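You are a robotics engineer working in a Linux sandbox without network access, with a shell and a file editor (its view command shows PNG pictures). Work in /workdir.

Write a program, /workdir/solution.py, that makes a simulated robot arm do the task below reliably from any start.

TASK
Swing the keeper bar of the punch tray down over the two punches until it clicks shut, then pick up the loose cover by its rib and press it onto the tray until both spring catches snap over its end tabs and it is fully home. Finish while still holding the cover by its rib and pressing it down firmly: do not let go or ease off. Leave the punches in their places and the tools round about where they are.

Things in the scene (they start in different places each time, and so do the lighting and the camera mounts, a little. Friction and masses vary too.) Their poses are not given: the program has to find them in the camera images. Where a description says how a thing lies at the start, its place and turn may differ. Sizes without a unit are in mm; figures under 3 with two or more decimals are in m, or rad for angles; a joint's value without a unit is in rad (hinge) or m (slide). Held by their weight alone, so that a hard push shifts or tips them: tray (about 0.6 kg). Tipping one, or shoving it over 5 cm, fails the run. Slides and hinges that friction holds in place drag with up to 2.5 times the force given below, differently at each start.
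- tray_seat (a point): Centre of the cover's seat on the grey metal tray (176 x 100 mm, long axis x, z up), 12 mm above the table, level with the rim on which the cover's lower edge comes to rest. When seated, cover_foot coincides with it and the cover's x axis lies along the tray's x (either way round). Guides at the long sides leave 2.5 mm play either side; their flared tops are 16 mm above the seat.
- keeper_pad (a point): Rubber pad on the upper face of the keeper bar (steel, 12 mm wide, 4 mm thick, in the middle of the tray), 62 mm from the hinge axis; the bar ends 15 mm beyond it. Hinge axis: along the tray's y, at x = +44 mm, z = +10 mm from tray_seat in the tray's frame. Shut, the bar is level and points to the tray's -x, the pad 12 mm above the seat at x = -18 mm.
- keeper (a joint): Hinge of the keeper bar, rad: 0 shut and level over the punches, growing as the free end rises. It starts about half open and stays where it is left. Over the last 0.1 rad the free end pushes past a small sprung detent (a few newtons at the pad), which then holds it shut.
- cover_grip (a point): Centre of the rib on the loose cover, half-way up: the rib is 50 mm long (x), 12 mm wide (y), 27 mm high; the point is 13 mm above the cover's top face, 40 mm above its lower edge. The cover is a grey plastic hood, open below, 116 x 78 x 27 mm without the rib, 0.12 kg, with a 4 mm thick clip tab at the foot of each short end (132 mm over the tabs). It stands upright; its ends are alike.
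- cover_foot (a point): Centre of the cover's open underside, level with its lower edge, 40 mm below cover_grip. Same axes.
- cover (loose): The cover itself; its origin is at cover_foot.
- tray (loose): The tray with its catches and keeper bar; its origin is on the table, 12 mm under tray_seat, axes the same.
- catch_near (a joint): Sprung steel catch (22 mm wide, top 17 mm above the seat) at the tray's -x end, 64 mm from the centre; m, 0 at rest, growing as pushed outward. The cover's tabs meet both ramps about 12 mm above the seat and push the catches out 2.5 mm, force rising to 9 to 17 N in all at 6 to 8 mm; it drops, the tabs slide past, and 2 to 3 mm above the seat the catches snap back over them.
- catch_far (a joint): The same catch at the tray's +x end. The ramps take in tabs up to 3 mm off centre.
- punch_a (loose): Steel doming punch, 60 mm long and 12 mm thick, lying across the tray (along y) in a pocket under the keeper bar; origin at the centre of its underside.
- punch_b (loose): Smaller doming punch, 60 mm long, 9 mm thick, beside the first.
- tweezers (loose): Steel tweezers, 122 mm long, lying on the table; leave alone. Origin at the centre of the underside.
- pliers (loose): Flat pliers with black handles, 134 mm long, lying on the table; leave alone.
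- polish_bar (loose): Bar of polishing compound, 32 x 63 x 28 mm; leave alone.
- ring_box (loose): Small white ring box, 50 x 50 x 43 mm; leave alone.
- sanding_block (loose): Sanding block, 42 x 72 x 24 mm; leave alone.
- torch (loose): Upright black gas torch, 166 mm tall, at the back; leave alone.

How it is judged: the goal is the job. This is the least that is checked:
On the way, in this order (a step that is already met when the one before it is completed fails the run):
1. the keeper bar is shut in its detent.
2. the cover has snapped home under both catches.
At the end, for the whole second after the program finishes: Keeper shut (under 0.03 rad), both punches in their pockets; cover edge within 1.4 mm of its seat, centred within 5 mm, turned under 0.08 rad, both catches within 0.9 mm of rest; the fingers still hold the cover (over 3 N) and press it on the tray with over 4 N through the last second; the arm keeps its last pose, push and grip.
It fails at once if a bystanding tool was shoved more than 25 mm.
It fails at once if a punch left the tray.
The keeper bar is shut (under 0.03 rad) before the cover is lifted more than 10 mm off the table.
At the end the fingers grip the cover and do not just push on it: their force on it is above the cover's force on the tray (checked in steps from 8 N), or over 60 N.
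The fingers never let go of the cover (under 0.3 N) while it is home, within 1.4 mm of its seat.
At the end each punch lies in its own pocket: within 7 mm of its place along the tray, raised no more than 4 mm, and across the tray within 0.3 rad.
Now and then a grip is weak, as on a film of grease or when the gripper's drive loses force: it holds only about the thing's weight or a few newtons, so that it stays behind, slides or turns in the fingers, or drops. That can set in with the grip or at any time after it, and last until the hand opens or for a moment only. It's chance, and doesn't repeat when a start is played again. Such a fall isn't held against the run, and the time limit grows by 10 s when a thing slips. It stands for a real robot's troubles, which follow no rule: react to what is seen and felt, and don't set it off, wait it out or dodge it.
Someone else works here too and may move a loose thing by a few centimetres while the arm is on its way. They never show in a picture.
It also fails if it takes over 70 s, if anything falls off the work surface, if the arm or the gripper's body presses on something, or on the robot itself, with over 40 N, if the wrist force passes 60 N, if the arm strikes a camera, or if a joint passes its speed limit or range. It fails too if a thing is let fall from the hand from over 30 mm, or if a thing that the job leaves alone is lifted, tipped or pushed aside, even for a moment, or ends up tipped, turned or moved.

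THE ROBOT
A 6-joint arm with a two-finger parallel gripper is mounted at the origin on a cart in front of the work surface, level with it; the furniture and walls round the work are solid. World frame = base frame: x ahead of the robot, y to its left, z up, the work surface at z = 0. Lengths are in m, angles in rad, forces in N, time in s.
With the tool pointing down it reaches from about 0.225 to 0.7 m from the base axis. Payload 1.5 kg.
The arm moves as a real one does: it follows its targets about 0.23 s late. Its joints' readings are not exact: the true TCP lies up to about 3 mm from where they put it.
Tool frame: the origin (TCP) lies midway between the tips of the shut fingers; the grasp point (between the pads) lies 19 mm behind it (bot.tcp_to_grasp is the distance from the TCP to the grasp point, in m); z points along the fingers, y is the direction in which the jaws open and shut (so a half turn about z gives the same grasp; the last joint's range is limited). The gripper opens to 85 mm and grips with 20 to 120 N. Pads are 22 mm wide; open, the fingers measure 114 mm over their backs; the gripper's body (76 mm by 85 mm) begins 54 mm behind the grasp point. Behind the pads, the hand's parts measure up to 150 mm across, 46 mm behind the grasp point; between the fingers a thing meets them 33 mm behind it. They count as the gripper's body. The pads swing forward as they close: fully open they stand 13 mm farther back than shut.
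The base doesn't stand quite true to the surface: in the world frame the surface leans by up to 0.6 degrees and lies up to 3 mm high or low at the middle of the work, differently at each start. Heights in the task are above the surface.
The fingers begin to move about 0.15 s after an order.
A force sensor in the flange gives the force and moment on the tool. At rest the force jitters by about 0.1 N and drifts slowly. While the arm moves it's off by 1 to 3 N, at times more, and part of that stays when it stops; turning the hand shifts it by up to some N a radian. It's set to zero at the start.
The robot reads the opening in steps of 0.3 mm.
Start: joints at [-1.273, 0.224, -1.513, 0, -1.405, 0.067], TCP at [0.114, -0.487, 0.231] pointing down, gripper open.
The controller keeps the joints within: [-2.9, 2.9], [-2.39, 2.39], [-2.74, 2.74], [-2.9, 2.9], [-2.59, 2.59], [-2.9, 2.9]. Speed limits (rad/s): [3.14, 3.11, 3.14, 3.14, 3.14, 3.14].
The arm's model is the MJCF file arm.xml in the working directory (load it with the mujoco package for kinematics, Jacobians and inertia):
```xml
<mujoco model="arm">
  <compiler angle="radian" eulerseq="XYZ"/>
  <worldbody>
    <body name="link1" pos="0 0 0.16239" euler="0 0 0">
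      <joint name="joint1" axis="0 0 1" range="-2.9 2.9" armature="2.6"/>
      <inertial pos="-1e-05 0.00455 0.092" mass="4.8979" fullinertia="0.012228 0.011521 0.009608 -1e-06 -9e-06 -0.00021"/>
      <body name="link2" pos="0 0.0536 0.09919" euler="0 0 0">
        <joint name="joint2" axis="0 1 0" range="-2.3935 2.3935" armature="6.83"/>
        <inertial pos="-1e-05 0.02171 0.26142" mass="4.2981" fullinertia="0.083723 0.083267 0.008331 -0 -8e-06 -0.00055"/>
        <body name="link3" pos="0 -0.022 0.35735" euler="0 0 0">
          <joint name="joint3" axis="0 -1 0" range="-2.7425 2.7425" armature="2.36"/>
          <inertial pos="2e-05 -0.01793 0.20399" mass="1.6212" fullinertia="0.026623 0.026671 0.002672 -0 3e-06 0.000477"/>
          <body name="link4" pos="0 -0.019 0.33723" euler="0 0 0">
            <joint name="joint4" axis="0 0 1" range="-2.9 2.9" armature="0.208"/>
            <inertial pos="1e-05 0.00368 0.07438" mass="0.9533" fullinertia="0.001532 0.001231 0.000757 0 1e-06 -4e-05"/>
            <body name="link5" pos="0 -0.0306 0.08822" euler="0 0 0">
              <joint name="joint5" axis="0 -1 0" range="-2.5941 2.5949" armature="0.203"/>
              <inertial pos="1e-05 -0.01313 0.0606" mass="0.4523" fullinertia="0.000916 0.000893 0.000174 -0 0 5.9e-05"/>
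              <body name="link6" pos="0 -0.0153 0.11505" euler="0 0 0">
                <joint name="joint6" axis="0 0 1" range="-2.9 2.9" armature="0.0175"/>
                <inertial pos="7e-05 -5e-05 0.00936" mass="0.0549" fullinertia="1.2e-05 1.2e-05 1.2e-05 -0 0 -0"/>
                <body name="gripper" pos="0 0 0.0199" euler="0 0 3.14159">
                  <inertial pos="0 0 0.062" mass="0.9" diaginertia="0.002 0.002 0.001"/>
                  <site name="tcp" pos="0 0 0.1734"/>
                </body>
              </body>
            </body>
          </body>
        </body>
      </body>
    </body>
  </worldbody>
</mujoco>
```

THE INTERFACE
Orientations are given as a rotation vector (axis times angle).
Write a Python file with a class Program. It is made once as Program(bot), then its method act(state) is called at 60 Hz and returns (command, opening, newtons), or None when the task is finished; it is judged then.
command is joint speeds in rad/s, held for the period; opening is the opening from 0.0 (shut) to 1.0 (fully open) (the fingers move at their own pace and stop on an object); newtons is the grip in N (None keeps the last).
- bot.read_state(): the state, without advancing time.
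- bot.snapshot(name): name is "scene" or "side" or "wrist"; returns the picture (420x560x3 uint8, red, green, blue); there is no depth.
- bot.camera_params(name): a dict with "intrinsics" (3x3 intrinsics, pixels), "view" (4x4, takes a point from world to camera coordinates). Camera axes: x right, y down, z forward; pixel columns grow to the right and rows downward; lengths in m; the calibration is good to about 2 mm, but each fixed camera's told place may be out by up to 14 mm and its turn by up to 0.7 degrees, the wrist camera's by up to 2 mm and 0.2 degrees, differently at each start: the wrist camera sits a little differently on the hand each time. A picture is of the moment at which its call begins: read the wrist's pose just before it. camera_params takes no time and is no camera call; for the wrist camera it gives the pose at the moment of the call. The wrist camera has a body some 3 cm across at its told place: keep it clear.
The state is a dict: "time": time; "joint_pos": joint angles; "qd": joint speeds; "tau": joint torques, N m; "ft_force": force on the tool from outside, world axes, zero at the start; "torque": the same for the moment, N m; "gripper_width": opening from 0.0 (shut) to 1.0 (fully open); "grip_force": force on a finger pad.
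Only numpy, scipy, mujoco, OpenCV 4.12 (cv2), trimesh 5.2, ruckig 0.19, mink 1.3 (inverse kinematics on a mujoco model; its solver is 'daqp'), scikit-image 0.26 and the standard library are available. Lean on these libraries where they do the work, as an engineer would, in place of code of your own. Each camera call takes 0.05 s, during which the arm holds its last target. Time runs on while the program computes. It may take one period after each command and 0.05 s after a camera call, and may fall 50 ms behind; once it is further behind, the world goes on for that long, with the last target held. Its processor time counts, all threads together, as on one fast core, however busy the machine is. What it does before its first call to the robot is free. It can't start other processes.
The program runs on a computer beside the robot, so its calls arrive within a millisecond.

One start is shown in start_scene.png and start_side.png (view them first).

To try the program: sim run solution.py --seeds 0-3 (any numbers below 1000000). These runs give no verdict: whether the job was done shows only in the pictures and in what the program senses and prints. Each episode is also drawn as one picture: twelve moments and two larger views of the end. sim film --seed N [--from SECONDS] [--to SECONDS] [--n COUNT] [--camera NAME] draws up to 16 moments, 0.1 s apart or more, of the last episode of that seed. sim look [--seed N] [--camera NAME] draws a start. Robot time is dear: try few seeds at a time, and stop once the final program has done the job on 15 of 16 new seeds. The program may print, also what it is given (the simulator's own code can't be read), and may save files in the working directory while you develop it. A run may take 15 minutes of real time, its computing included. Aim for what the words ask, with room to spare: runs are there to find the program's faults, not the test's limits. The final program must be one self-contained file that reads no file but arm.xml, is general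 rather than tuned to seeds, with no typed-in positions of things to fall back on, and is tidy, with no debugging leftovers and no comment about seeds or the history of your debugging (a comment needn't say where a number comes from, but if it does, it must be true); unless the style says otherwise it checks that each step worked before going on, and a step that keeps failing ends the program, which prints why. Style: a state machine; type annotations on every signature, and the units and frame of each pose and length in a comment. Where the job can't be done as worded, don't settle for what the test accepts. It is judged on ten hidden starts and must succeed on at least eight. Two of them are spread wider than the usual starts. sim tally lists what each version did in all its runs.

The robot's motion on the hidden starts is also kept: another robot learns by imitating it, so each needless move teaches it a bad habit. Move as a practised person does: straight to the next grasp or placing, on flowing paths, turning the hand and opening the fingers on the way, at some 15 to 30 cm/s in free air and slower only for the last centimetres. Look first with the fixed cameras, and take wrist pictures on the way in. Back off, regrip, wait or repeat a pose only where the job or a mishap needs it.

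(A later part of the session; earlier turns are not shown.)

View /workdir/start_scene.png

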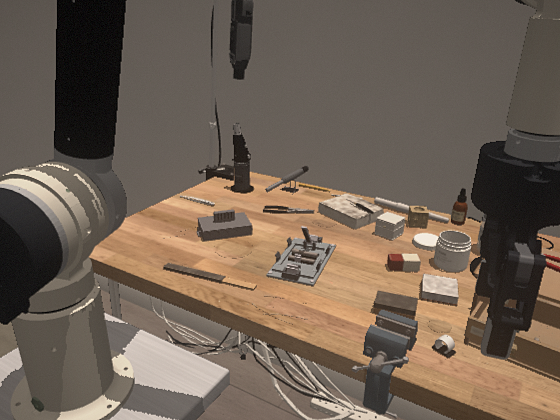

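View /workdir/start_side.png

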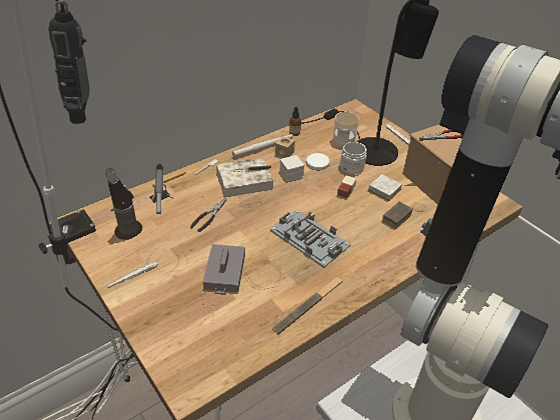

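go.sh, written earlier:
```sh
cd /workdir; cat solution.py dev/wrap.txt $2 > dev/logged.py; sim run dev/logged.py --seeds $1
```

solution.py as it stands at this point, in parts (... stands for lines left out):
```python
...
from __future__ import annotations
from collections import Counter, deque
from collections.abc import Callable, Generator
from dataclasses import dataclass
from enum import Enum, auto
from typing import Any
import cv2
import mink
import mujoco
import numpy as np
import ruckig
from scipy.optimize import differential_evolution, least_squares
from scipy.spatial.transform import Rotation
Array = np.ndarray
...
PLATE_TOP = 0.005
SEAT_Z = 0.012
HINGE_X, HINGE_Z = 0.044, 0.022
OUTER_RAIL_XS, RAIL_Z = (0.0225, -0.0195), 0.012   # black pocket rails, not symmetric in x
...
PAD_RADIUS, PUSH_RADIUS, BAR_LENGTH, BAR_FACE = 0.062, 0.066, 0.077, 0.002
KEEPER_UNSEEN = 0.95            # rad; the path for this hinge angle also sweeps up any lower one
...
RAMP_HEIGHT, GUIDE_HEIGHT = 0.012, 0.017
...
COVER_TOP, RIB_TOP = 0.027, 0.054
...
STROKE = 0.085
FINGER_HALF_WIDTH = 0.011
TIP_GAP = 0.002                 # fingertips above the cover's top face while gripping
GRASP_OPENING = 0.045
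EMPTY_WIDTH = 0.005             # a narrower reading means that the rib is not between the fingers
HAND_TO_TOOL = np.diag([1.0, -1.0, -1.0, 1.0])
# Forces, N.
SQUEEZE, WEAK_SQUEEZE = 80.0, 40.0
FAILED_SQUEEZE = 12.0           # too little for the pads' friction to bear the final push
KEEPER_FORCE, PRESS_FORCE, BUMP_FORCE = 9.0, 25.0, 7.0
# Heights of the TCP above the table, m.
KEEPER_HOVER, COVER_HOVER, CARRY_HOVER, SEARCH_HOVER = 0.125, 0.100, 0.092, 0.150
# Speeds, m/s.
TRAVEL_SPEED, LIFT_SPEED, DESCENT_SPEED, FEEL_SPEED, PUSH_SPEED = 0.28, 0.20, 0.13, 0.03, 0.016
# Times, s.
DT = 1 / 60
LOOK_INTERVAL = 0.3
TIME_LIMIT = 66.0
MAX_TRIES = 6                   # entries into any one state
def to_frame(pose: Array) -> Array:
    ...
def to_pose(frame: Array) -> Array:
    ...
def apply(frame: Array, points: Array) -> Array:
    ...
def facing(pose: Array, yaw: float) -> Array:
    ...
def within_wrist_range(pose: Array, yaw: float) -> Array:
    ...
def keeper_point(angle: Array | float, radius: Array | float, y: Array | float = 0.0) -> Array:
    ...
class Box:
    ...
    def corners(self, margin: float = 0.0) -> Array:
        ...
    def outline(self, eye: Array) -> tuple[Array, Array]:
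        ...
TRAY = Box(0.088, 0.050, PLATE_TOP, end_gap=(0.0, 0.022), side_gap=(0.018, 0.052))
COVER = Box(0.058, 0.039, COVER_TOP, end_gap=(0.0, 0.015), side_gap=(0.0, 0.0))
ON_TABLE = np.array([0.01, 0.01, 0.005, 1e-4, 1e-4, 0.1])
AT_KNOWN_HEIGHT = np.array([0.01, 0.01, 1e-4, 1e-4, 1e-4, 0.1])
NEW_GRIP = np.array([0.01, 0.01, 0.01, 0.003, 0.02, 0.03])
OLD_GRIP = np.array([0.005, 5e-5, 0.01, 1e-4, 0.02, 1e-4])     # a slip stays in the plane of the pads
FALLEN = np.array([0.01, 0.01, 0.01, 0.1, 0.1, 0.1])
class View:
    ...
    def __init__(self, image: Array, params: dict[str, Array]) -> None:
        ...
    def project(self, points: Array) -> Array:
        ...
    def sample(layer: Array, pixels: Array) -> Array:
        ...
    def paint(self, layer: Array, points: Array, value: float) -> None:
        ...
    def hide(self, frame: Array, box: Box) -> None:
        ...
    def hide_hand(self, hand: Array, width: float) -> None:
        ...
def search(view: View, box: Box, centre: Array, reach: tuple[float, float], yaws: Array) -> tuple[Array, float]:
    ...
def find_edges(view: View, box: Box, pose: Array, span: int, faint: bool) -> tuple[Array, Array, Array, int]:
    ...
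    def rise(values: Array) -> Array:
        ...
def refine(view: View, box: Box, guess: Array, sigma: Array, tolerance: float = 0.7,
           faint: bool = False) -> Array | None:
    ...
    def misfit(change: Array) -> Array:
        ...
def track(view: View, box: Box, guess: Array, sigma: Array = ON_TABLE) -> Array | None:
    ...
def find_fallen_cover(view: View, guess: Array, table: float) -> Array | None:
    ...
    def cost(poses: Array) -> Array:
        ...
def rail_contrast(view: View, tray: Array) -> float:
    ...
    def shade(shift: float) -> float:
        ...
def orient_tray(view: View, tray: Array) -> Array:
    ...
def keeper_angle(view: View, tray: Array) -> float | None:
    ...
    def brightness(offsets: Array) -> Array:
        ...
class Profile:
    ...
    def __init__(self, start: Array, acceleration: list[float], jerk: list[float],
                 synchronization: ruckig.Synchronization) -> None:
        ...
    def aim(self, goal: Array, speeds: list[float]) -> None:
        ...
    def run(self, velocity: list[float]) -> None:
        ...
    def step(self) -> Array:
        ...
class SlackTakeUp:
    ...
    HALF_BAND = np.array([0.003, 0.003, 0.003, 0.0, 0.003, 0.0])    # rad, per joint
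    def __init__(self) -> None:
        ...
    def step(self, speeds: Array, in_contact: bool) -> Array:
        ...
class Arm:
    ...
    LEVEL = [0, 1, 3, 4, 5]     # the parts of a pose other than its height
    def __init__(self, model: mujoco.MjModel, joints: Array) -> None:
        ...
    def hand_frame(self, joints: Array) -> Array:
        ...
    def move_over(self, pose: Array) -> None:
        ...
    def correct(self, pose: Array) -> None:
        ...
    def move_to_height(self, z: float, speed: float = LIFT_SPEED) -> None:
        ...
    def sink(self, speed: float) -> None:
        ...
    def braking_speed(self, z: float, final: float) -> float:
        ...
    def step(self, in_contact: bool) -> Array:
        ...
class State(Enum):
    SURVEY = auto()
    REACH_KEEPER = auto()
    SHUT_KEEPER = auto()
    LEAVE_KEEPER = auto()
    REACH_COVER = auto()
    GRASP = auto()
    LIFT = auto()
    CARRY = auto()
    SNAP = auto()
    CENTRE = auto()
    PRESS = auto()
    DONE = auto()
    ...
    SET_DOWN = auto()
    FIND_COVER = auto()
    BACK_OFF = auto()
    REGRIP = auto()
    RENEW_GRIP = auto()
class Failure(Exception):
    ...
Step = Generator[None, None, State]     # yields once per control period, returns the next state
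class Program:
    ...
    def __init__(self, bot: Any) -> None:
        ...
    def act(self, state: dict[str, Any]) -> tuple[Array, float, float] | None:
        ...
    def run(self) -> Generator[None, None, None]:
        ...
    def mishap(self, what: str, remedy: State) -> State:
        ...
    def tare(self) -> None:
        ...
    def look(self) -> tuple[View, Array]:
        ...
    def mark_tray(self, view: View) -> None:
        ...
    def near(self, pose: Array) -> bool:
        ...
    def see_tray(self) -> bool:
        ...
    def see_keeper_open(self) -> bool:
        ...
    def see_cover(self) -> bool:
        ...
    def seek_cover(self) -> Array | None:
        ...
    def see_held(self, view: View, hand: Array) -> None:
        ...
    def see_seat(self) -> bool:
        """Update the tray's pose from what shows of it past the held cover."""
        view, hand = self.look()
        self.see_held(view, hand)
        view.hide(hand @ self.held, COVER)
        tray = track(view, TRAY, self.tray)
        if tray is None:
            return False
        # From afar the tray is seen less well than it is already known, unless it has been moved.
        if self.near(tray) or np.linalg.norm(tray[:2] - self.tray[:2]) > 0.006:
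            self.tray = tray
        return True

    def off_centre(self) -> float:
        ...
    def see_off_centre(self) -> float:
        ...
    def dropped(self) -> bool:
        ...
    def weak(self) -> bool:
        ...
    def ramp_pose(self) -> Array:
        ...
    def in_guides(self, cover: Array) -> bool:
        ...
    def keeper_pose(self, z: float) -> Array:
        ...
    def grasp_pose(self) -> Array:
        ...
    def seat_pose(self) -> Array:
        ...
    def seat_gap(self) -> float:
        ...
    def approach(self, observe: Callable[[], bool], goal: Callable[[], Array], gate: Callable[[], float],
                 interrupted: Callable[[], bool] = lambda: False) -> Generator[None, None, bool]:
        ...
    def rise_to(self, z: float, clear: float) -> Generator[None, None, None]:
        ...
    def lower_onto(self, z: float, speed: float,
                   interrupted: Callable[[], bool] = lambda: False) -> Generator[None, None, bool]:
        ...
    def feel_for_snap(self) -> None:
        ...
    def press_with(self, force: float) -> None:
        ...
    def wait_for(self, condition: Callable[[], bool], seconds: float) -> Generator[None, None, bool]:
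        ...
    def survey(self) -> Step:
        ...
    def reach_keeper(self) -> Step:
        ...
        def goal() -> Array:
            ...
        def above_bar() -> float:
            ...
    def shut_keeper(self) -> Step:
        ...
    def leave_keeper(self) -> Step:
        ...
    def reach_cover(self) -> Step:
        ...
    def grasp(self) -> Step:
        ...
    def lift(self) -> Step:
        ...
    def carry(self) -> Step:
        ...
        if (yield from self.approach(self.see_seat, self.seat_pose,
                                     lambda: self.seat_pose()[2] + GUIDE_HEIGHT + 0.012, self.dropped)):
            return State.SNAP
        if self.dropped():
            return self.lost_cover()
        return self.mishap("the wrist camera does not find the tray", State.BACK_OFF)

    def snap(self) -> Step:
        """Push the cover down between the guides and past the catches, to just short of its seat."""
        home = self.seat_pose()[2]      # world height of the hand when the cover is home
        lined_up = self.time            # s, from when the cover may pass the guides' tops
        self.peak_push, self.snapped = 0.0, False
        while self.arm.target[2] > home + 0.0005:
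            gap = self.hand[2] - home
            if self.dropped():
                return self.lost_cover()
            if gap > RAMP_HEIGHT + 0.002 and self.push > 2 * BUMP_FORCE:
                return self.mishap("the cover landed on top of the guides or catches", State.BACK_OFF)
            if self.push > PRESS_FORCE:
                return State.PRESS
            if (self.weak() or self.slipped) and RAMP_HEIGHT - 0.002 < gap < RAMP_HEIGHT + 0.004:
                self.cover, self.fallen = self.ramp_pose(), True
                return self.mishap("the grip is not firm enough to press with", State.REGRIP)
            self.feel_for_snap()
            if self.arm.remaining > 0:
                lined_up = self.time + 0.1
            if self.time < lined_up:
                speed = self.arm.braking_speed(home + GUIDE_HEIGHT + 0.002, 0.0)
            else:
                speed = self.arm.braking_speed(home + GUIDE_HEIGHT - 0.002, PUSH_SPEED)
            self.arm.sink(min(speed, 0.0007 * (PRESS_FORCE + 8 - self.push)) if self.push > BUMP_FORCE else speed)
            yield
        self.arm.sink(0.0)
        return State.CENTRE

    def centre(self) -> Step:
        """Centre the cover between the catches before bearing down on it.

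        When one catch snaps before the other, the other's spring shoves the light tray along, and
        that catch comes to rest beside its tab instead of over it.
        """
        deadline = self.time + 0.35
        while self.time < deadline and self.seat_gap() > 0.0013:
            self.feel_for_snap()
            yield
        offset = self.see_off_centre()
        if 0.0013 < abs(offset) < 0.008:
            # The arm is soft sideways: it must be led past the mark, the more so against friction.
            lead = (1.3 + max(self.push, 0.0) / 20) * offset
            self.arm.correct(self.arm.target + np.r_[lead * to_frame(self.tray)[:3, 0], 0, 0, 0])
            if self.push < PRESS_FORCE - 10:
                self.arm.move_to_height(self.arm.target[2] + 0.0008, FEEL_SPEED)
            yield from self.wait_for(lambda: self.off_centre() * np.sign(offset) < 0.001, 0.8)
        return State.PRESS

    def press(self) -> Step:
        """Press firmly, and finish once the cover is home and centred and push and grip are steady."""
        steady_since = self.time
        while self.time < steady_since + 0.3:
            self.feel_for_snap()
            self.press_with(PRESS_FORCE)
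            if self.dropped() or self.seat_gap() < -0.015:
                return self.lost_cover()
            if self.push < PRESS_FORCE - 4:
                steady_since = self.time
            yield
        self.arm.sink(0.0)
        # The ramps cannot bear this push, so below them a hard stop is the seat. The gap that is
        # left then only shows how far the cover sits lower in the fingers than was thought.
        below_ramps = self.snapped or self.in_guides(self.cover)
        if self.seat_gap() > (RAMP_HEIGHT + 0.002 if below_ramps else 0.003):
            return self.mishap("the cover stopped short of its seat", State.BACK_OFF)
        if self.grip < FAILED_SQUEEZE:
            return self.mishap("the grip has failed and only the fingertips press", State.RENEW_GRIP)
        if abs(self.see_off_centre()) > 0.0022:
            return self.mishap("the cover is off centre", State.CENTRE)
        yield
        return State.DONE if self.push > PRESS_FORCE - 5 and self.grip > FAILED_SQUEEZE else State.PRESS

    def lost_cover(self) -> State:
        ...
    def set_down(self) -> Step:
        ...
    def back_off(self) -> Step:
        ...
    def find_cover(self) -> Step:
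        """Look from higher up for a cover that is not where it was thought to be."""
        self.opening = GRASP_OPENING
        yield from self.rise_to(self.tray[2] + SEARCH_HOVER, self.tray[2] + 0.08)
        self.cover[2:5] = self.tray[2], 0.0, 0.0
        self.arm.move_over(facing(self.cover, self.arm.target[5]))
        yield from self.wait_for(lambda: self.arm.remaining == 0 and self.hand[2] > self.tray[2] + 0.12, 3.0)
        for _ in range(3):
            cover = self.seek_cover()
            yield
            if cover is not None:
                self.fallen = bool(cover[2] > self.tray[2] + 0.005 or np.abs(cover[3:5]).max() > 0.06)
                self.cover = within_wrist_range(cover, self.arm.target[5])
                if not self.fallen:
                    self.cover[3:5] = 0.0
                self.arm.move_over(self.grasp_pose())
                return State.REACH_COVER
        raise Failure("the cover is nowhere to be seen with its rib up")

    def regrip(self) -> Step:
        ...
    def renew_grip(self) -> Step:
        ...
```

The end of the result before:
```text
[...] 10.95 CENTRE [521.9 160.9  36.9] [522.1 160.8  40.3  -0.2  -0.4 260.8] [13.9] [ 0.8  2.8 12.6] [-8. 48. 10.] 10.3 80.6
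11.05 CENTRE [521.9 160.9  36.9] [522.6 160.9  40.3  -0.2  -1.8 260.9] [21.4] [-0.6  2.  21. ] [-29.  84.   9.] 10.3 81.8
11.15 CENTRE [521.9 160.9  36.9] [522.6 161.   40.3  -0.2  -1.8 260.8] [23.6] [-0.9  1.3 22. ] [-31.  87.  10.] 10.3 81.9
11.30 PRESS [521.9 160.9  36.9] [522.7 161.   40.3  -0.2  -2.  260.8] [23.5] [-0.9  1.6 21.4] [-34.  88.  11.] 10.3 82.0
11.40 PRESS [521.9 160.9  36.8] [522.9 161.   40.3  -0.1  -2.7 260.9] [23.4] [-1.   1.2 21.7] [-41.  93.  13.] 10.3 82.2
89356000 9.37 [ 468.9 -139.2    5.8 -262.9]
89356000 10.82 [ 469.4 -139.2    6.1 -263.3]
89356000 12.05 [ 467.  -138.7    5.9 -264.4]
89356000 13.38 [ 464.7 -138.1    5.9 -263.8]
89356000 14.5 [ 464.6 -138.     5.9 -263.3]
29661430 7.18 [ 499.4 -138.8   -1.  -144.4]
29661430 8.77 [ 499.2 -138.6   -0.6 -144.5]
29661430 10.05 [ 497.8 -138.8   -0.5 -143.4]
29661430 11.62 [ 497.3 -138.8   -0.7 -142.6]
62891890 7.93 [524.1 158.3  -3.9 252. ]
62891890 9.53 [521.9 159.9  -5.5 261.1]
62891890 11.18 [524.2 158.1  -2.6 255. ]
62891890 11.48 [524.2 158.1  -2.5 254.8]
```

```bash
cd /workdir; python - <<'E'
exec(open('dev/ed.py').read())
rep('''        # From afar the tray is seen less well than it is already known, unless it has been moved.
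        if self.near(tray) or''','''        # A picture taken in passing is blurred: it can only show that the tray has been moved.
        if self.arm.remaining == 0 or''')
block("    def snap(self)","    def press(self)",'''    def snap(self) -> Step:
        """Line the cover up above the guides, then push it past the catches to just short of its seat."""
        lined_up, checked = self.time + 0.1, False      # s, from when the cover may enter the guides
        self.peak_push, self.snapped = 0.0, False
        while self.arm.target[2] > self.seat_pose()[2] + 0.0005:
            gap = self.seat_gap()
            if self.dropped():
                return self.lost_cover()
            if gap > RAMP_HEIGHT + 0.002 and self.push > 2 * BUMP_FORCE:
                return self.mishap("the cover landed on top of the guides or catches", State.BACK_OFF)
            if self.push > PRESS_FORCE:
                return State.PRESS
            if (self.weak() or self.slipped) and RAMP_HEIGHT - 0.002 < gap < RAMP_HEIGHT + 0.004:
                self.cover, self.fallen = self.ramp_pose(), True
                return self.mishap("the grip is not firm enough to press with", State.REGRIP)
            self.feel_for_snap()
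            if self.arm.remaining > 0:
                lined_up = self.time + 0.1
            guide_tops = self.seat_pose()[2] + GUIDE_HEIGHT     # world height of the hand
            if self.time < lined_up:
                speed = self.arm.braking_speed(guide_tops + 0.002, 0.0)
            else:
                speed = self.arm.braking_speed(guide_tops - 0.002, PUSH_SPEED)
                if not checked:
                    checked = True
                    if self.see_seat() and np.linalg.norm((self.seat_pose() - self.arm.target)[:2]) > 0.001:
                        self.arm.correct(self.seat_pose())
            self.arm.sink(min(speed, 0.0007 * (PRESS_FORCE + 8 - self.push)) if self.push > BUMP_FORCE else speed)
            yield
        return State.CENTRE

    def centre(self) -> Step:
        """Touch the cover down lightly and centre it between the catches before bearing down on it.

        When one catch snaps before the other, the other's spring shoves the light tray along, and
        that catch comes to rest beside its tab instead of over it.
        """
        self.arm.sink(0.003)
        deadline = self.time + 0.7
        while self.time < deadline and (self.seat_gap() > 0.002 or self.push < 2):
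            self.feel_for_snap()
            yield
        offset = self.see_off_centre()
        if not 0.0013 < abs(offset) < 0.008:
            return State.PRESS
        # The arm is soft sideways, so the target is led on until the hand itself has arrived.
        goal, deadline = self.arm.target.copy(), self.time + 1.5
        while self.off_centre() * np.sign(offset) > 0.0008 and self.time < deadline:
            goal[:3] += 3.0 * DT * self.off_centre() * to_frame(self.tray)[:3, 0]
            self.arm.correct(goal)
            self.arm.sink(0.0003 * (TOUCH_FORCE - self.push))
            yield
        return State.PRESS

''')
rep("KEEPER_FORCE, PRESS_FORCE, BUMP_FORCE = 9.0, 25.0, 7.0","KEEPER_FORCE, TOUCH_FORCE, PRESS_FORCE, BUMP_FORCE = 9.0, 6.0, 25.0, 7.0")
save()
E
sh dev/go.sh 41,44,47,48,5 | grep -v "survey\| keeper True\| cover True\| held "
```

```text
seed 41: ran (15.27 s)
  peaks (forces smoothed over 0.04 s; joint_speed as a share of its limit): {'wrist_N': 26.17, 'joint_speed': 0.32}; upsets: ['cover was moved 15 mm at 2.3 s']
  printed:
    6.9 s: the grip does not hold the cover; going to SET_DOWN.
      10.10 seat False 468.9 -139.2 5.8 -262.9
      10.42 seat True 468.9 -139.2 5.8 -262.9
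      10.80 seat True 468.9 -139.2 5.8 -262.9
      11.00 seat True 469.2 -139.2 5.9 -263.2
      12.20 seat True 465.9 -138.4 5.9 -263.3
      12.20 off -3.5 F 2
      13.85 seat True 466.0 -138.3 5.8 -264.2
      13.85 off 1.8 F 28
    Done after 13.9 s: the cover is home, pressed with 28 N.
      FINAL cover in tray -1.7 -0.4 11.5 0.7 4.7 1.1 snapped True peak 28.3 71280753.pkl
    SURVEY 0.0, REACH_KEEPER 0.1, SHUT_KEEPER 2.6, LEAVE_KEEPER 3.8, REACH_COVER 4.5, GRASP 6.2, LIFT 6.7, SET_DOWN 6.9, REACH_COVER 7.2, GRASP 8.5, LIFT 8.9, CARRY 9.4, SNAP 10.8, CENTRE 11.9, PRESS 13.0, DONE 13.9
      touch -2.2 gap -0.5 grip 83 xyerr -1.8 0.1
seed 44: ran (13.48 s)
  peaks (forces smoothed over 0.04 s; joint_speed as a share of its limit): {'wrist_N': 26.3, 'joint_speed': 0.54}
  printed:
      8.18 seat False 472.5 173.5 -1.9 -28.8
      8.50 seat True 472.5 173.5 -1.9 -28.8
      8.87 seat True 472.5 173.8 -0.8 -30.3
      9.13 seat True 472.5 173.5 -1.5 -28.1
      10.23 seat True 470.2 173.6 -0.5 -29.0
      10.23 off -2.5 F 3
      12.07 seat True 470.1 173.6 -0.5 -28.6
      12.07 off 1.6 F 27
    Done after 12.1 s: the cover is home, pressed with 27 N.
      FINAL cover in tray -1.5 0.3 11.6 0.2 -0.1 -0.6 snapped True peak 27.0 03029837.pkl
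    SURVEY 0.0, REACH_KEEPER 0.1, SHUT_KEEPER 3.6, LEAVE_KEEPER 4.6, REACH_COVER 5.3, GRASP 6.7, LIFT 7.1, CARRY 7.6, SNAP 8.9, CENTRE 10.0, PRESS 11.1, DONE 12.1
      touch -0.9 gap -0.4 grip 83 xyerr -1.6 0.3
seed 47: ran (14.48 s)
  peaks (forces smoothed over 0.04 s; joint_speed as a share of its limit): {'wrist_N': 27.27, 'joint_speed': 0.35}
  printed:
      8.73 seat False 524.1 158.3 -3.9 252.0
      9.05 seat True 524.1 158.3 -3.9 252.0
      9.53 seat True 524.1 158.3 -3.9 252.0
      9.78 seat True 522.8 158.1 -4.1 254.5
      11.08 seat True 524.8 158.3 -2.6 256.6
      11.08 off 1.9 F 4
      13.07 seat True 524.7 158.4 -2.5 255.9
      13.07 off -1.3 F 25
    Done after 13.1 s: the cover is home, pressed with 25 N.
      FINAL cover in tray 1.3 0.3 10.5 -1.3 -2.8 -0.4 snapped True peak 29.2 88846346.pkl
    SURVEY 0.0, REACH_KEEPER 0.1, SHUT_KEEPER 3.6, LEAVE_KEEPER 4.4, REACH_COVER 5.1, GRASP 7.0, LIFT 7.4, CARRY 7.9, SNAP 9.5, CENTRE 11.0, PRESS 11.8, DONE 13.1
      touch 2.1 gap -1.5 grip 87 xyerr 1.1 0.6
seed 48: ran (13.42 s)
  peaks (forces smoothed over 0.04 s; joint_speed as a share of its limit): {'wrist_N': 24.92, 'joint_speed': 0.25}; upsets: ['cover was moved 16 mm at 4.8 s']
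  printed:
      8.33 seat True 499.4 -138.8 -1.0 -144.4
      8.77 seat True 499.4 -138.8 -1.0 -144.4
      9.02 seat True 498.9 -138.9 -0.7 -142.8
      10.43 seat True 497.5 -138.8 -0.7 -143.3
      10.43 off -2.7 F 2
      12.00 seat True 497.5 -138.8 -0.7 -142.3
      12.00 off 1.1 F 26
    Done after 12.1 s: the cover is home, pressed with 26 N.
      FINAL cover in tray -1.0 -0.4 11.4 0.2 -1.0 -1.3 snapped True peak 25.5 29104389.pkl
    SURVEY 0.0, REACH_KEEPER 0.1, SHUT_KEEPER 2.7, LEAVE_KEEPER 3.7, REACH_COVER 4.3, GRASP 6.3, LIFT 6.7, CARRY 7.2, SNAP 8.8, CENTRE 9.9, PRESS 11.2, DONE 12.1
      touch 0.1 gap -0.6 grip 83 xyerr -1.2 -0.2
seed 5: ran (13.3 s)
  peaks (forces smoothed over 0.04 s; joint_speed as a share of its limit): {'wrist_N': 25.87, 'joint_speed': 0.25}
  printed:
      8.15 seat True 471.6 112.8 0.7 -29.9
      8.58 seat True 471.6 112.8 0.7 -29.9
      8.83 seat True 471.2 113.0 0.7 -31.0
      10.03 seat True 469.4 113.1 0.6 -31.3
      10.03 off -2.5 F 2
      11.88 seat True 469.5 113.1 0.6 -31.2
      11.88 off 1.2 F 27
    Done after 11.9 s: the cover is home, pressed with 27 N.
      FINAL cover in tray -1.1 -0.3 12.0 -1.0 1.1 2.8 snapped True peak 27.4 55798538.pkl
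    SURVEY 0.0, REACH_KEEPER 0.1, SHUT_KEEPER 3.2, LEAVE_KEEPER 4.2, REACH_COVER 4.9, GRASP 6.5, LIFT 6.9, CARRY 7.4, SNAP 8.6, CENTRE 9.8, PRESS 10.9, DONE 11.9
      touch 0.3 gap -0.0 grip 83 xyerr -1.2 -0.3
seed 5 drawn, picture: /workdir/pics/film_37_5.png
seed 41 drawn, picture: /workdir/pics/film_37_41.png
seed 44 drawn, picture: /workdir/pics/film_37_44.png
seed 47 drawn, picture: /workdir/pics/film_37_47.png
seed 48 drawn, picture: /workdir/pics/film_37_48.png
5 run
```

```bash
cd /workdir; python - <<'E'
exec(open('dev/ed.py').read())
block("        # The arm is soft sideways, so","    def press(self)",'''        # The arm is soft sideways, so against friction its target has to go past the mark.
        goal = self.arm.target + np.r_[1.5 * offset * to_frame(self.tray)[:3, 0], 0, 0, 0]
        deadline = self.time + 1.2
        while self.off_centre() * np.sign(offset) > 0.001 and self.time < deadline:
            if self.push < 2 * TOUCH_FORCE:
                self.arm.correct(goal)
            self.arm.sink(0.0003 * (TOUCH_FORCE - self.push))
            yield
        return State.PRESS

''')
rep('''        for _ in range(3):
            cover = self.seek_cover()''','''        for _ in range(3):
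            cover = self.seek_cover()''')
save()
E
sh dev/go.sh 44,47,49,50,51 | grep -v "survey\| keeper True\| cover True\| held \| seat "
```

```bash
cd /workdir; sed -n '1,/^# -* state machine/p' solution.py; awk 'length>120{print FILENAME": "FNR": "length}' solution.py
```

```text
seed 44: ran (14.15 s)
  peaks (forces smoothed over 0.04 s; joint_speed as a share of its limit): {'wrist_N': 26.55, 'joint_speed': 0.54}
  printed:
      10.23 off -2.5 F 3
      12.73 off -1.9 F 25
    Done after 12.8 s: the cover is home, pressed with 26 N.
      FINAL cover in tray 2.1 0.6 11.6 1.4 -2.4 1.0 snapped True peak 25.6 59493051.pkl
    SURVEY 0.0, REACH_KEEPER 0.1, SHUT_KEEPER 3.6, LEAVE_KEEPER 4.6, REACH_COVER 5.3, GRASP 6.7, LIFT 7.1, CARRY 7.6, SNAP 8.9, CENTRE 10.0, PRESS 11.4, DONE 12.8
      touch -0.9 gap -0.4 grip 83 xyerr 1.9 0.5
seed 47: ran (13.2 s)
  peaks (forces smoothed over 0.04 s; joint_speed as a share of its limit): {'wrist_N': 30.15, 'joint_speed': 0.35}
  printed:
      11.08 off 1.9 F 4
      11.78 off -0.7 F 24
    Done after 11.8 s: the cover is home, pressed with 24 N.
      FINAL cover in tray 0.8 0.3 12.3 -1.5 -4.8 -0.4 snapped True peak 28.7 89398284.pkl
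    SURVEY 0.0, REACH_KEEPER 0.1, SHUT_KEEPER 3.6, LEAVE_KEEPER 4.4, REACH_COVER 5.1, GRASP 7.0, LIFT 7.4, CARRY 7.9, SNAP 9.5, CENTRE 11.0, PRESS 11.5, DONE 11.8
      touch 2.1 gap 0.2 grip 82 xyerr 0.6 0.5
seed 49: ran (12.53 s)
  peaks (forces smoothed over 0.04 s; joint_speed as a share of its limit): {'wrist_N': 26.35, 'joint_speed': 0.23}; upsets: ['cover was moved 26 mm at 2.5 s']
  printed:
      5.67 cover False 557.4 -133.7 3.0 0.0 0.0 -130.9
      10.33 off -0.7 F 2
      11.12 off -1.9 F 27
    Done after 11.2 s: the cover is home, pressed with 27 N.
      FINAL cover in tray 2.0 0.3 11.8 0.5 -2.8 0.1 snapped True peak 26.6 73013837.pkl
    SURVEY 0.0, REACH_KEEPER 0.1, SHUT_KEEPER 3.5, LEAVE_KEEPER 4.4, REACH_COVER 5.1, GRASP 7.0, LIFT 7.4, CARRY 7.9, SNAP 9.1, CENTRE 10.2, PRESS 10.3, DONE 11.2
      touch 0.1 gap -0.2 grip 83 xyerr 1.8 0.5
seed 50: ran (12.12 s)
  peaks (forces smoothed over 0.04 s; joint_speed as a share of its limit): {'wrist_N': 29.44, 'joint_speed': 0.23}
  printed:
      10.10 off 1.4 F 2
      10.70 off -0.6 F 29
    Done after 10.8 s: the cover is home, pressed with 29 N.
      FINAL cover in tray 0.7 0.2 11.9 -0.1 1.9 -1.9 snapped True peak 29.1 92526281.pkl
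    SURVEY 0.0, REACH_KEEPER 0.1, SHUT_KEEPER 3.4, LEAVE_KEEPER 4.5, REACH_COVER 5.2, GRASP 6.5, LIFT 6.9, CARRY 7.4, SNAP 8.4, CENTRE 9.8, PRESS 10.2, DONE 10.8
      touch -0.2 gap -0.1 grip 83 xyerr 0.6 0.3
seed 51: ran (37.28 s)
  peaks (forces smoothed over 0.04 s; joint_speed as a share of its limit): {'wrist_N': 48.47, 'joint_speed': 0.2}
  printed:
      9.97 off -5.9 F 46
      13.42 off -5.2 F 25
    13.4 s: the cover is off centre; going to CENTRE.
      14.12 off -5.5 F 35
      17.73 off -5.3 F 23
    17.7 s: the cover is off centre; going to CENTRE.
      18.43 off -5.5 F 35
      22.35 off -5.2 F 24
    22.4 s: the cover is off centre; going to CENTRE.
      23.05 off -5.6 F 36
      26.82 off -5.3 F 23
    26.8 s: the cover is off centre; going to CENTRE.
      27.52 off -5.6 F 36
      31.37 off -5.3 F 24
    31.4 s: the cover is off centre; going to CENTRE.
      32.08 off -5.6 F 36
      35.88 off -5.2 F 23
    35.9 s: the cover is off centre; going to CENTRE.
    Gave up in CENTRE: this step has been tried 6 times.
      FINAL cover in tray 5.6 0.6 20.3 0.7 -15.3 0.5 snapped True peak 45.9 84235070.pkl
    SURVEY 0.0, REACH_KEEPER 0.1, SHUT_KEEPER 2.9, LEAVE_KEEPER 3.9, REACH_COVER 4.5, GRASP 5.9, LIFT 6.3, CARRY 6.8, SNAP 7.8, CENTRE 9.3, PRESS 11.2, CENTRE 13.4, PRESS 15.3, CENTRE 17.7, PRESS 19.6, CENTRE 22.4, PRESS 24.2, CENTRE 26.8, PRESS 28.7, CENTRE 31.4, PRESS 33.3, CENTRE 35.9
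      touch 0.7 gap 8.3 grip 83 xyerr 5.3 -0.2
seed 44 drawn, picture: /workdir/pics/film_42_44.png
seed 47 drawn, picture: /workdir/pics/film_42_47.png
seed 49 drawn, picture: /workdir/pics/film_42_49.png
seed 50 drawn, picture: /workdir/pics/film_42_50.png
seed 51 drawn, picture: /workdir/pics/film_42_51.png
5 run
```

```text
"""Shut the punch tray's keeper bar, then snap the cover onto the tray and keep pressing it.

The side camera gives a rough place for tray and cover; wrist pictures taken on the way in fix
them precisely, and the force sensor finishes each push.

Units: m, rad, N and s, and px in pictures. Frames:
  world  the robot's base frame.
  tray   origin on the table under the seat's centre, x towards the keeper's hinge, z up.
  cover  origin at cover_foot, x along the rib, z up.
  hand   the tool frame turned half round its x axis: origin at the TCP, z up the fingers.
A "pose" is [x, y, z, roll, pitch, yaw] and a "frame" is its 4x4 matrix; both are in the world
frame unless a comment says otherwise.
"""
from __future__ import annotations

from collections import Counter, deque
from collections.abc import Callable, Generator
from dataclasses import dataclass
from enum import Enum, auto
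from typing import Any

import cv2
import mink
import mujoco
import numpy as np
import ruckig
from scipy.optimize import differential_evolution, least_squares
from scipy.spatial.transform import Rotation

Array = np.ndarray

# Tray geometry: m, tray frame.
PLATE_TOP = 0.005
SEAT_Z = 0.012
HINGE_X, HINGE_Z = 0.044, 0.022
OUTER_RAIL_XS, RAIL_Z = (0.0225, -0.0195), 0.012   # black pocket rails, not symmetric in x
# Keeper bar: m, out from the hinge axis; BAR_FACE is from the axis up to the bar's upper face.
PAD_RADIUS, PUSH_RADIUS, BAR_LENGTH, BAR_FACE = 0.062, 0.066, 0.077, 0.002
KEEPER_UNSEEN = 0.95            # rad; the path for this hinge angle also sweeps up any lower one
# Heights of the cover's foot above the seat, m.
RAMP_HEIGHT, GUIDE_HEIGHT = 0.012, 0.017
# Cover geometry: m, cover frame.
COVER_TOP, RIB_TOP = 0.027, 0.054
# Gripper: m, hand frame.
STROKE = 0.085
FINGER_HALF_WIDTH = 0.011
TIP_GAP = 0.002                 # fingertips above the cover's top face while gripping
GRASP_OPENING = 0.045
EMPTY_WIDTH = 0.005             # a narrower reading means that the rib is not between the fingers
HAND_TO_TOOL = np.diag([1.0, -1.0, -1.0, 1.0])
# Forces, N.
SQUEEZE, WEAK_SQUEEZE = 80.0, 40.0
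FAILED_SQUEEZE = 12.0           # too little for the pads' friction to bear the final push
KEEPER_FORCE, TOUCH_FORCE, PRESS_FORCE, BUMP_FORCE = 9.0, 6.0, 25.0, 7.0
# Heights of the TCP above the table, m.
KEEPER_HOVER, COVER_HOVER, CARRY_HOVER, SEARCH_HOVER = 0.125, 0.100, 0.092, 0.150
# Speeds, m/s.
TRAVEL_SPEED, LIFT_SPEED, DESCENT_SPEED, FEEL_SPEED, PUSH_SPEED = 0.28, 0.20, 0.13, 0.03, 0.016
# Times, s.
DT = 1 / 60
LOOK_INTERVAL = 0.3
TIME_LIMIT = 66.0
MAX_TRIES = 6                   # entries into any one state


# ------------------------------------------------------------------------------------ geometry

def to_frame(pose: Array) -> Array:
    frame = np.eye(4)
    frame[:3, :3], frame[:3, 3] = Rotation.from_euler("xyz", pose[3:]).as_matrix(), pose[:3]
    return frame


def to_pose(frame: Array) -> Array:
    return np.r_[frame[:3, 3], Rotation.from_matrix(frame[:3, :3]).as_euler("xyz")]


def apply(frame: Array, points: Array) -> Array:
    return points @ frame[:3, :3].T + frame[:3, 3]


def facing(pose: Array, yaw: float) -> Array:
    """The pose, turned by half turns about its own z so that its yaw is nearest to `yaw`."""
    turns = round((yaw - pose[5]) / np.pi)
    return np.r_[pose[:3], (-1.0) ** turns * pose[3:5], pose[5] + turns * np.pi]


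def within_wrist_range(pose: Array, yaw: float) -> Array:
    """Like `facing`, but keeps the last joint clear of its limits."""
    outward = np.arctan2(pose[1], pose[0])
    return facing(pose, float(np.clip(yaw, outward - 0.9, outward + 0.9)))


def keeper_point(angle: Array | float, radius: Array | float, y: Array | float = 0.0) -> Array:
    """Points on the keeper's upper face (m, tray frame) at hinge angle `angle`."""
    cos, sin = np.cos(angle), np.sin(angle)
    return np.stack(np.broadcast_arrays(HINGE_X - radius * cos + BAR_FACE * sin, y,
                                        HINGE_Z + radius * sin + BAR_FACE * cos), axis=-1)


@dataclass(frozen=True)
class Box:
    """A thing's outer shape (m, own frame), standing on z = 0."""
    half_x: float
    half_y: float
    height: float
    end_gap: tuple[float, float]    # range of |y| in which fittings break the ends' outline
    side_gap: tuple[float, float]   # range of |x| in which fittings break the sides' outline

    def corners(self, margin: float = 0.0) -> Array:
        return np.array([(sx * (self.half_x + margin), sy * (self.half_y + margin), z)
                         for sx in (-1, 1) for sy in (-1, 1) for z in (0.0, self.height)])

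    def outline(self, eye: Array) -> tuple[Array, Array]:
        """Points on the outline as seen from `eye`, and their outward normals (own frame)."""
        points, normals = [], []
        halves = (self.half_x, self.half_y)
        for axis, (low, high) in enumerate((self.end_gap, self.side_gap)):
            reach = halves[1 - axis] - 0.004
            along = np.linspace(-reach, reach, int(2 * reach / 0.0025))
            along = along[(np.abs(along) < low) | (np.abs(along) >= high)]
            for sign in (-1, 1):
                edge = np.zeros((len(along), 3))
                edge[:, axis], edge[:, 1 - axis] = sign * halves[axis], along
                edge[:, 2] = 0.0 if sign * eye[axis] > halves[axis] else self.height
                points.append(edge)
                normals.append(np.tile(sign * np.eye(3)[axis], (len(along), 1)))
        return np.vstack(points), np.vstack(normals)


TRAY = Box(0.088, 0.050, PLATE_TOP, end_gap=(0.0, 0.022), side_gap=(0.018, 0.052))
COVER = Box(0.058, 0.039, COVER_TOP, end_gap=(0.0, 0.015), side_gap=(0.0, 0.0))


# -------------------------------------------------------------------------------------- vision

# How far a fit may leave its first guess: standard deviations of the pose, m and rad.
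ON_TABLE = np.array([0.01, 0.01, 0.005, 1e-4, 1e-4, 0.1])
AT_KNOWN_HEIGHT = np.array([0.01, 0.01, 1e-4, 1e-4, 1e-4, 0.1])
NEW_GRIP = np.array([0.01, 0.01, 0.01, 0.003, 0.02, 0.03])
OLD_GRIP = np.array([0.005, 5e-5, 0.01, 1e-4, 0.02, 1e-4])     # a slip stays in the plane of the pads
FALLEN = np.array([0.01, 0.01, 0.01, 0.1, 0.1, 0.1])


class View:
    """A picture with its camera, split into the layers that the fits use."""

    def __init__(self, image: Array, params: dict[str, Array]) -> None:
        self.camera = np.asarray(params["intrinsics"]) @ np.asarray(params["view"])[:3]
        self.eye = np.linalg.inv(params["view"])[:3, 3]     # m, world
        red, green, blue = cv2.split(image.astype(np.float32))
        self.light = red + green + blue + 20
        self.shade = np.log(self.light)
        warmth = (red - blue) / self.light                  # much the same in and out of shadow
        sparse = warmth[::8, ::8]
        bench = float(np.median(sparse[sparse > 0.08])) if np.any(sparse > 0.08) else 0.16
        self.wood = np.clip(1 + (warmth - bench) / 0.16, -0.5, 1.5)     # 0 on grey, 1 on wood
        self.clear = np.ones_like(warmth)                   # 0 where something is in the way
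        self.backdrop = np.zeros_like(warmth)               # 1 where the tray is behind the cover

    def project(self, points: Array) -> Array:
        """Pixels of world points."""
        rays = points @ self.camera[:, :3].T + self.camera[:, 3]
        return rays[..., :2] / np.maximum(rays[..., 2:], 0.01)

    @staticmethod
    def sample(layer: Array, pixels: Array) -> Array:
        """The layer's values at the pixels; 0 outside the picture."""
        grid = pixels.astype(np.float32).reshape(len(pixels), -1, 2)
        return cv2.remap(layer, grid, None, cv2.INTER_LINEAR).reshape(pixels.shape[:-1])

    def paint(self, layer: Array, points: Array, value: float) -> None:
        """Fill the convex hull of world points."""
        cv2.fillConvexPoly(layer, cv2.convexHull(self.project(points).round().astype(np.int32)), value)

    def hide(self, frame: Array, box: Box) -> None:
        self.paint(self.clear, apply(frame, box.corners(0.002)), 0.0)

    def hide_hand(self, hand: Array, width: float) -> None:
        """Mask the fingers and their links (m, hand frame) at the opening `width`."""
        finger, links = (width / 2 - 0.003, width / 2 + 0.020, 0.0), (-0.003, 0.1, 0.042)
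        for side in (-1, 1):
            for inner, outer, low in (finger, links):
                block = [(x, side * y, z) for x in (-0.02, 0.012) for y in (inner, outer) for z in (low, 0.08)]
                self.paint(self.clear, apply(hand, np.array(block)), 0.0)


def search(view: View, box: Box, centre: Array, reach: tuple[float, float], yaws: Array) -> tuple[Array, float]:
    """Rough pose and score (up to 1) of a level grey box on wood, within `reach` (m, world x and y) of `centre`."""
    cell = 0.003    # m, of the top-down grid onto which the picture is resampled
    plane = centre[2] + box.height
    half = int((np.hypot(box.half_x, box.half_y) + 0.025) / cell)
    nx, ny = (int(r / cell) + half for r in reach)
    grid = np.full((2 * ny + 1, 2 * nx + 1, 3), plane)
    grid[..., 0] = centre[0] + cell * np.arange(-nx, nx + 1)
    grid[..., 1] = centre[1] + cell * np.arange(-ny, ny + 1)[:, None]
    pixels = view.project(grid)
    grey = np.clip(4 * (0.5 - view.sample(view.wood, pixels)), -1, 1) * view.sample(view.clear, pixels)
    disc = cv2.getStructuringElement(cv2.MORPH_ELLIPSE, (7, 7))
    best, best_score = centre, -np.inf
    for yaw in yaws:
        rays = apply(to_frame(np.r_[centre[:3], 0, 0, yaw]), box.corners()) - view.eye
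        flat = (view.eye + rays * (plane - view.eye[2]) / rays[:, 2:] - centre[:3])[:, :2]
        inside = np.zeros((2 * half + 1, 2 * half + 1), np.uint8)
        cv2.fillConvexPoly(inside, cv2.convexHull((16 * (flat / cell + half)).round().astype(np.int32)), 1, shift=4)
        rim, ring = inside - cv2.erode(inside, disc), cv2.dilate(inside, disc) - inside
        template = 0.3 * rim / rim.sum() + 0.2 * inside / inside.sum() - 0.5 * ring / ring.sum()
        _, score, _, (col, row) = cv2.minMaxLoc(cv2.matchTemplate(grey, template.astype(np.float32), cv2.TM_CCORR))
        if score > best_score:
            best, best_score = np.r_[grid[row + half, col + half, :2], centre[2], 0, 0, yaw], score
    return best, best_score


def find_edges(view: View, box: Box, pose: Array, span: int, faint: bool) -> tuple[Array, Array, Array, int]:
    """Look up to `span` px either side of the box's expected outline for the real one.

    Returns the outline points that were found (m, own frame), their pixels, the outline's normals
    in the picture, and the number of points that were in view. The top face's edges against the
    tray are faint and easily mistaken, and are used only if `faint` is set.
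    """
    frame = to_frame(pose)
    points, normals = box.outline(apply(np.linalg.inv(frame), view.eye))
    pixels = view.project(apply(frame, points))
    tangent = view.project(apply(frame, points + 0.001 * np.cross(normals, (0, 0, 1)))) - pixels
    outward = view.project(apply(frame, points + 0.001 * normals)) - pixels
    across = tangent[:, ::-1] * (1, -1) / np.linalg.norm(tangent, axis=1, keepdims=True)
    across *= np.sign(np.sum(across * outward, axis=1, keepdims=True))
    steps = np.arange(-span - 2, span + 2.1, 0.5)
    lines = pixels[:, None] + across[:, None] * steps[:, None]
    seen = view.sample(view.clear, lines).min(axis=1) > 0.99
    wood, light, shade = (view.sample(layer, lines) for layer in (view.wood, view.light, view.shade))

    def rise(values: Array) -> Array:
        return (values[:, 8:] - values[:, :-8] + values[:, 6:-2] - values[:, 2:-6]) / 2

    # Against wood an edge is a step in colour. Against the tray it is a step in brightness, a rising
    # one where the outline is the foot of a wall, as the walls are dark.
    on_grey = view.sample(view.backdrop, lines[:, span * 2 + 6, None]) > 0.5
    contrast = np.where(points[:, 2:] == 0, rise(shade), np.abs(rise(shade)))
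    nearness = 1 - 0.5 * np.abs(steps[4:-4]) / span
    strength = np.where(on_grey, np.tanh(contrast / 0.15) * nearness + 0.05 * contrast, rise(wood))
    start = strength.argmax(axis=1)
    window = np.take_along_axis(np.where(on_grey, light, wood * light), start[:, None] + np.arange(9), axis=1)
    jump = window[:, -1:] - window[:, :1]
    share = np.clip((window - window[:, :1]) * jump / (jump ** 2 + 1), -0.2, 1.2)
    offset = steps[start + 8] - np.trapezoid(share, dx=0.5, axis=1)
    seen &= faint | ~on_grey[:, 0] | (points[:, 2] == 0)
    found = seen & (strength.max(axis=1) > 0.4)
    return points[found], (pixels + across * offset[:, None])[found], across[found], int(seen.sum())


def refine(view: View, box: Box, guess: Array, sigma: Array, tolerance: float = 0.7,
           faint: bool = False) -> Array | None:
    """The pose that fits the box's outline to the picture.

    None if the outline leaves the pose loose, or if too little of it fits within `tolerance` px.
    """
    def misfit(change: Array) -> Array:
        moved = view.project(apply(to_frame(guess + change * sigma), points))
        return np.r_[np.sum((moved - pixels) * across, axis=1), change]

    change = np.zeros(6)
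    for span in (9, 4, 2):
        points, pixels, across, seen = find_edges(view, box, guess + change * sigma, span, faint)
        if len(points) < 25:
            return None
        fit = least_squares(misfit, change, loss="soft_l1", f_scale=0.4, ftol=1e-3, max_nfev=12)
        change = fit.x
    spread = np.sqrt(np.diag(np.linalg.inv(fit.jac.T @ fit.jac + 1e-3 * np.eye(6)))) * sigma
    matched = np.sum(np.abs(fit.fun[:-6]) < tolerance) / seen
    return guess + change * sigma if matched > 0.6 and spread[:2].max() < 0.002 else None


def track(view: View, box: Box, guess: Array, sigma: Array = ON_TABLE) -> Array | None:
    """Pose of a box that stands on the table within some centimetres of `guess`."""
    rough, _ = search(view, box, guess, (0.08, 0.08), guess[5] + np.linspace(-0.56, 0.56, 15))
    return refine(view, box, rough, sigma, tolerance=1.5)    # pictures taken in passing are blurred


def find_fallen_cover(view: View, guess: Array, table: float) -> Array | None:
    """Pose of a cover near `guess` that may lie askew on the tray; `table` is the table's world z.

    Its top face is sought as a plain grey rectangle with an edge all round.
    """
    slopes = [cv2.Sobel(cv2.GaussianBlur(layer, (0, 0), 0.8), cv2.CV_32F, dx, 1 - dx) / 8
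              for layer in (view.shade, 0.25 * view.wood) for dx in (1, 0)]
    slopes = np.where(np.hypot(*slopes[:2]) > np.hypot(*slopes[2:]), slopes[:2], slopes[2:])
    steep, sector = np.hypot(*slopes) > 0.03, np.arctan2(slopes[1], slopes[0]) * 8 / np.pi
    near_edge = np.stack([np.exp(-cv2.distanceTransform(
        (~(steep & (np.abs((sector - k + 4) % 8 - 4) < 0.8))).astype(np.uint8), cv2.DIST_L2, 3) / 3) for k in range(8)])
    plain = cv2.blur((~steep & (view.wood < 0.5)).astype(np.float32), (5, 5)) ** 2
    near_edge, plain = (np.where(view.clear > 0, layer, 0.6) for layer in (near_edge, plain))

    top = np.array([(sx * COVER.half_x, sy * COVER.half_y, COVER_TOP) for sx, sy in ((1, 1), (-1, 1), (-1, -1), (1, -1))])
    border = np.linspace(top, np.roll(top, -1, axis=0), 14, axis=1)[:, 1:-1].reshape(-1, 3)
    face = [(x, y, COVER_TOP) for x in np.linspace(-0.053, 0.053, 11) for y in np.linspace(-0.034, 0.034, 8)
            if abs(x) > 0.04 or abs(y) > 0.018]
    model = np.vstack([border, face])

    def cost(poses: Array) -> Array:
        turns = Rotation.from_euler("xyz", poses[3:].T).as_matrix()
        pixels = view.project(model @ turns.transpose(0, 2, 1) + poses[:3].T[:, None])
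        sides = pixels[:, :len(border)].reshape(len(pixels), 4, -1, 2)
        run = sides[:, :, -1] - sides[:, :, 0]
        sectors = (np.arctan2(run[..., 1], run[..., 0]) * 8 / np.pi + 4).round().astype(int) % 8
        cols, rows = (pixels[..., i].round().astype(int).clip(0, plain.shape[1 - i] - 1) for i in (0, 1))
        edges = near_edge[sectors.repeat(sides.shape[2], axis=1), rows[:, :len(border)], cols[:, :len(border)]]
        return -edges.mean(axis=1) - 1.5 * plain[rows[:, len(border):], cols[:, len(border):]].mean(axis=1)

    middle = np.r_[guess[:2], table + 0.016, 0, 0, guess[5]]
    reach = np.array([0.07, 0.07, 0.019, 0.45, 0.35, 0.8])
    best = differential_evolution(cost, np.c_[middle - reach, middle + reach], strategy="randtobest1bin", popsize=30,
                                  maxiter=110, recombination=0.9, tol=0.004, polish=False, vectorized=True,
                                  updating="deferred")
    return refine(view, COVER, best.x, FALLEN, faint=True)


def rail_contrast(view: View, tray: Array) -> float:
    """How much darker the outer pocket rails are than the plate beside them, as a log ratio."""
    def shade(shift: float) -> float:
        points = [[(x + np.sign(x) * shift, y, RAIL_Z) for y in np.linspace(-0.026, 0.026, 14)] for x in OUTER_RAIL_XS]
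        return float(np.median(view.sample(view.shade, view.project(apply(to_frame(tray), np.array(points))))))

    return shade(0.005) - shade(0.0)


def orient_tray(view: View, tray: Array) -> Array:
    """The tray's pose the right way round: the way in which its rails fall on black."""
    return max((facing(tray, tray[5] + turn) for turn in (0, np.pi)), key=lambda way: rail_contrast(view, way))


def keeper_angle(view: View, tray: Array) -> float | None:
    """The hinge angle at which the black pad lies between two stretches of bright bar, if in view."""
    angles = np.arange(-0.1, 1.4, 0.01)[:, None, None]

    def brightness(offsets: Array) -> Array:
        points = keeper_point(angles, PAD_RADIUS + offsets[:, None], np.linspace(-0.004, 0.004, 5))
        pixels = view.project(apply(to_frame(tray), points))
        in_view = view.sample(view.clear, pixels).min(axis=(1, 2)) > 0.99
        return np.where(in_view, view.sample(view.shade, pixels).mean(axis=(1, 2)), np.nan)

    bar = np.minimum(*(brightness(side * np.linspace(0.0085, 0.0125, 4)) for side in (-1, 1)))
    contrast = np.nan_to_num(bar - brightness(np.linspace(-0.0075, 0.0075, 9)))
    return float(angles.flat[contrast.argmax()]) if contrast.max() > 0.6 else None


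# -------------------------------------------------------------------------------------- motion

class Profile:
    """A jerk-limited motion whose goal may change at any time."""

    def __init__(self, start: Array, acceleration: list[float], jerk: list[float],
                 synchronization: ruckig.Synchronization) -> None:
        size = len(start)
        self.planner = ruckig.Ruckig(size, DT)
        self.input, self.output = ruckig.InputParameter(size), ruckig.OutputParameter(size)
        self.input.current_position = list(start)
        self.input.max_acceleration, self.input.max_jerk = acceleration, jerk
        self.synchronization = synchronization
        self.aim(start, [0.1] * size)

    def aim(self, goal: Array, speeds: list[float]) -> None:
        self.goal, self.remaining = goal, np.inf    # remaining: s until the goal is reached
        self.input.control_interface = ruckig.ControlInterface.Position
        self.input.synchronization = self.synchronization
        self.input.target_position, self.input.max_velocity = list(goal), speeds
        self.input.target_velocity = [0.0] * len(goal)

    def run(self, velocity: list[float]) -> None:
        self.input.control_interface = ruckig.ControlInterface.Velocity
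        self.input.target_velocity = velocity

    def step(self) -> Array:
        try:
            self.planner.update(self.input, self.output)
        except ruckig.RuckigError:
            self.input.synchronization = ruckig.Synchronization.No
            self.planner.update(self.input, self.output)
        self.output.pass_to_input(self.input)
        self.remaining = max(self.output.trajectory.duration - self.output.time, 0.0)
        return np.array(self.output.new_position)


class SlackTakeUp:
    """Feeds a joint across its dead band when it reverses.

    A joint that reverses stands still for some 7 mrad, which its servo makes up only once it runs
    slowly. This adds most of that at once and fades it out as the servo takes over.
    """
    HALF_BAND = np.array([0.003, 0.003, 0.003, 0.0, 0.003, 0.0])    # rad, per joint

    def __init__(self) -> None:
        self.side = np.zeros(6)     # -1 to 1: the side of the band that each joint bears on
        self.lead = np.zeros(6)     # rad, added to the joint targets

    def step(self, speeds: Array, in_contact: bool) -> Array:
        """Joint speeds to add for this period."""
        side = np.clip(self.side + speeds * DT / 0.0005, -1, 1)
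        change = -3.5 * DT * self.lead / (1 + (speeds / 0.075) ** 4)
        if not in_contact:
            change += self.HALF_BAND * (side - self.side)
        self.side, self.lead = side, self.lead + change
        return change / DT


class Arm:
    """Turns goals for the hand's pose into joint speeds.

    Height and travel are planned apart, so that rising, travelling and descending blend into one
    another. Corrections ride on top of the travel and leave its plan undisturbed.
    """
    LEVEL = [0, 1, 3, 4, 5]     # the parts of a pose other than its height

    def __init__(self, model: mujoco.MjModel, joints: Array) -> None:
        self.commanded, self.measured = mink.Configuration(model, joints.copy()), mink.Configuration(model)
        self.task = mink.FrameTask("tcp", "site", position_cost=1.0, orientation_cost=0.3, lm_damping=0.01)
        self.limits = [mink.ConfigurationLimit(model, min_distance_from_limits=0.05),
                       mink.VelocityLimit(model, {f"joint{i}": 2.2 for i in range(1, 7)})]
        self.target = to_pose(self.hand_frame(joints))      # the commanded pose, which the hand trails
        acceleration, jerk = [0.7, 0.7, 3.0, 3.0, 4.0], [4.0, 4.0, 20.0, 20.0, 25.0]
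        self.travel = Profile(self.target[self.LEVEL], acceleration, jerk, ruckig.Synchronization.Phase)
        self.trim = Profile(np.zeros(5), acceleration, jerk, ruckig.Synchronization.No)
        self.height = Profile(self.target[2:3], [0.9], [10.0], ruckig.Synchronization.No)
        self.slack = SlackTakeUp()
        self.remaining = 0.0    # s until travel and corrections are over

    def hand_frame(self, joints: Array) -> Array:
        self.measured.update(joints)
        return self.measured.get_transform_frame_to_world("tcp", "site").as_matrix() @ HAND_TO_TOOL

    def move_over(self, pose: Array) -> None:
        """Travel to the pose, leaving the height alone."""
        way = np.abs(pose[:2] - self.target[:2]) + 1e-9
        per_axis = TRAVEL_SPEED * way.max() / np.linalg.norm(way)
        self.travel.aim(pose[self.LEVEL] - self.trim.goal, [per_axis, per_axis, 0.8, 0.8, 1.4])
        self.remaining = np.inf

    def correct(self, pose: Array) -> None:
        """Shift the end of the current travel to the pose."""
        self.trim.aim(pose[self.LEVEL] - self.travel.goal, [0.12, 0.12, 0.5, 0.5, 0.8])

    def move_to_height(self, z: float, speed: float = LIFT_SPEED) -> None:
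        self.height.aim(np.array([z]), [speed])

    def sink(self, speed: float) -> None:
        self.height.run([-speed])

    def braking_speed(self, z: float, final: float) -> float:
        """The descent speed from which the hand slows to `final` by world height `z`."""
        room = max(self.target[2] - z, 0.0)
        return min(DESCENT_SPEED, final + 7.0 * room)

    def step(self, in_contact: bool) -> Array:
        """Joint speeds for this period."""
        self.target[self.LEVEL] = self.travel.step() + self.trim.step()
        self.target[2] = self.height.step()[0]
        self.remaining = max(self.travel.remaining, self.trim.remaining)
        self.task.set_target(mink.SE3.from_matrix(to_frame(self.target) @ HAND_TO_TOOL))
        speeds = mink.solve_ik(self.commanded, [self.task], DT, "daqp", damping=1e-6, limits=self.limits)
        self.commanded.integrate_inplace(speeds, DT)
        return speeds + self.slack.step(speeds, in_contact)


# ------------------------------------------------------------------------------- state machine
solution.py: 294: 122
```

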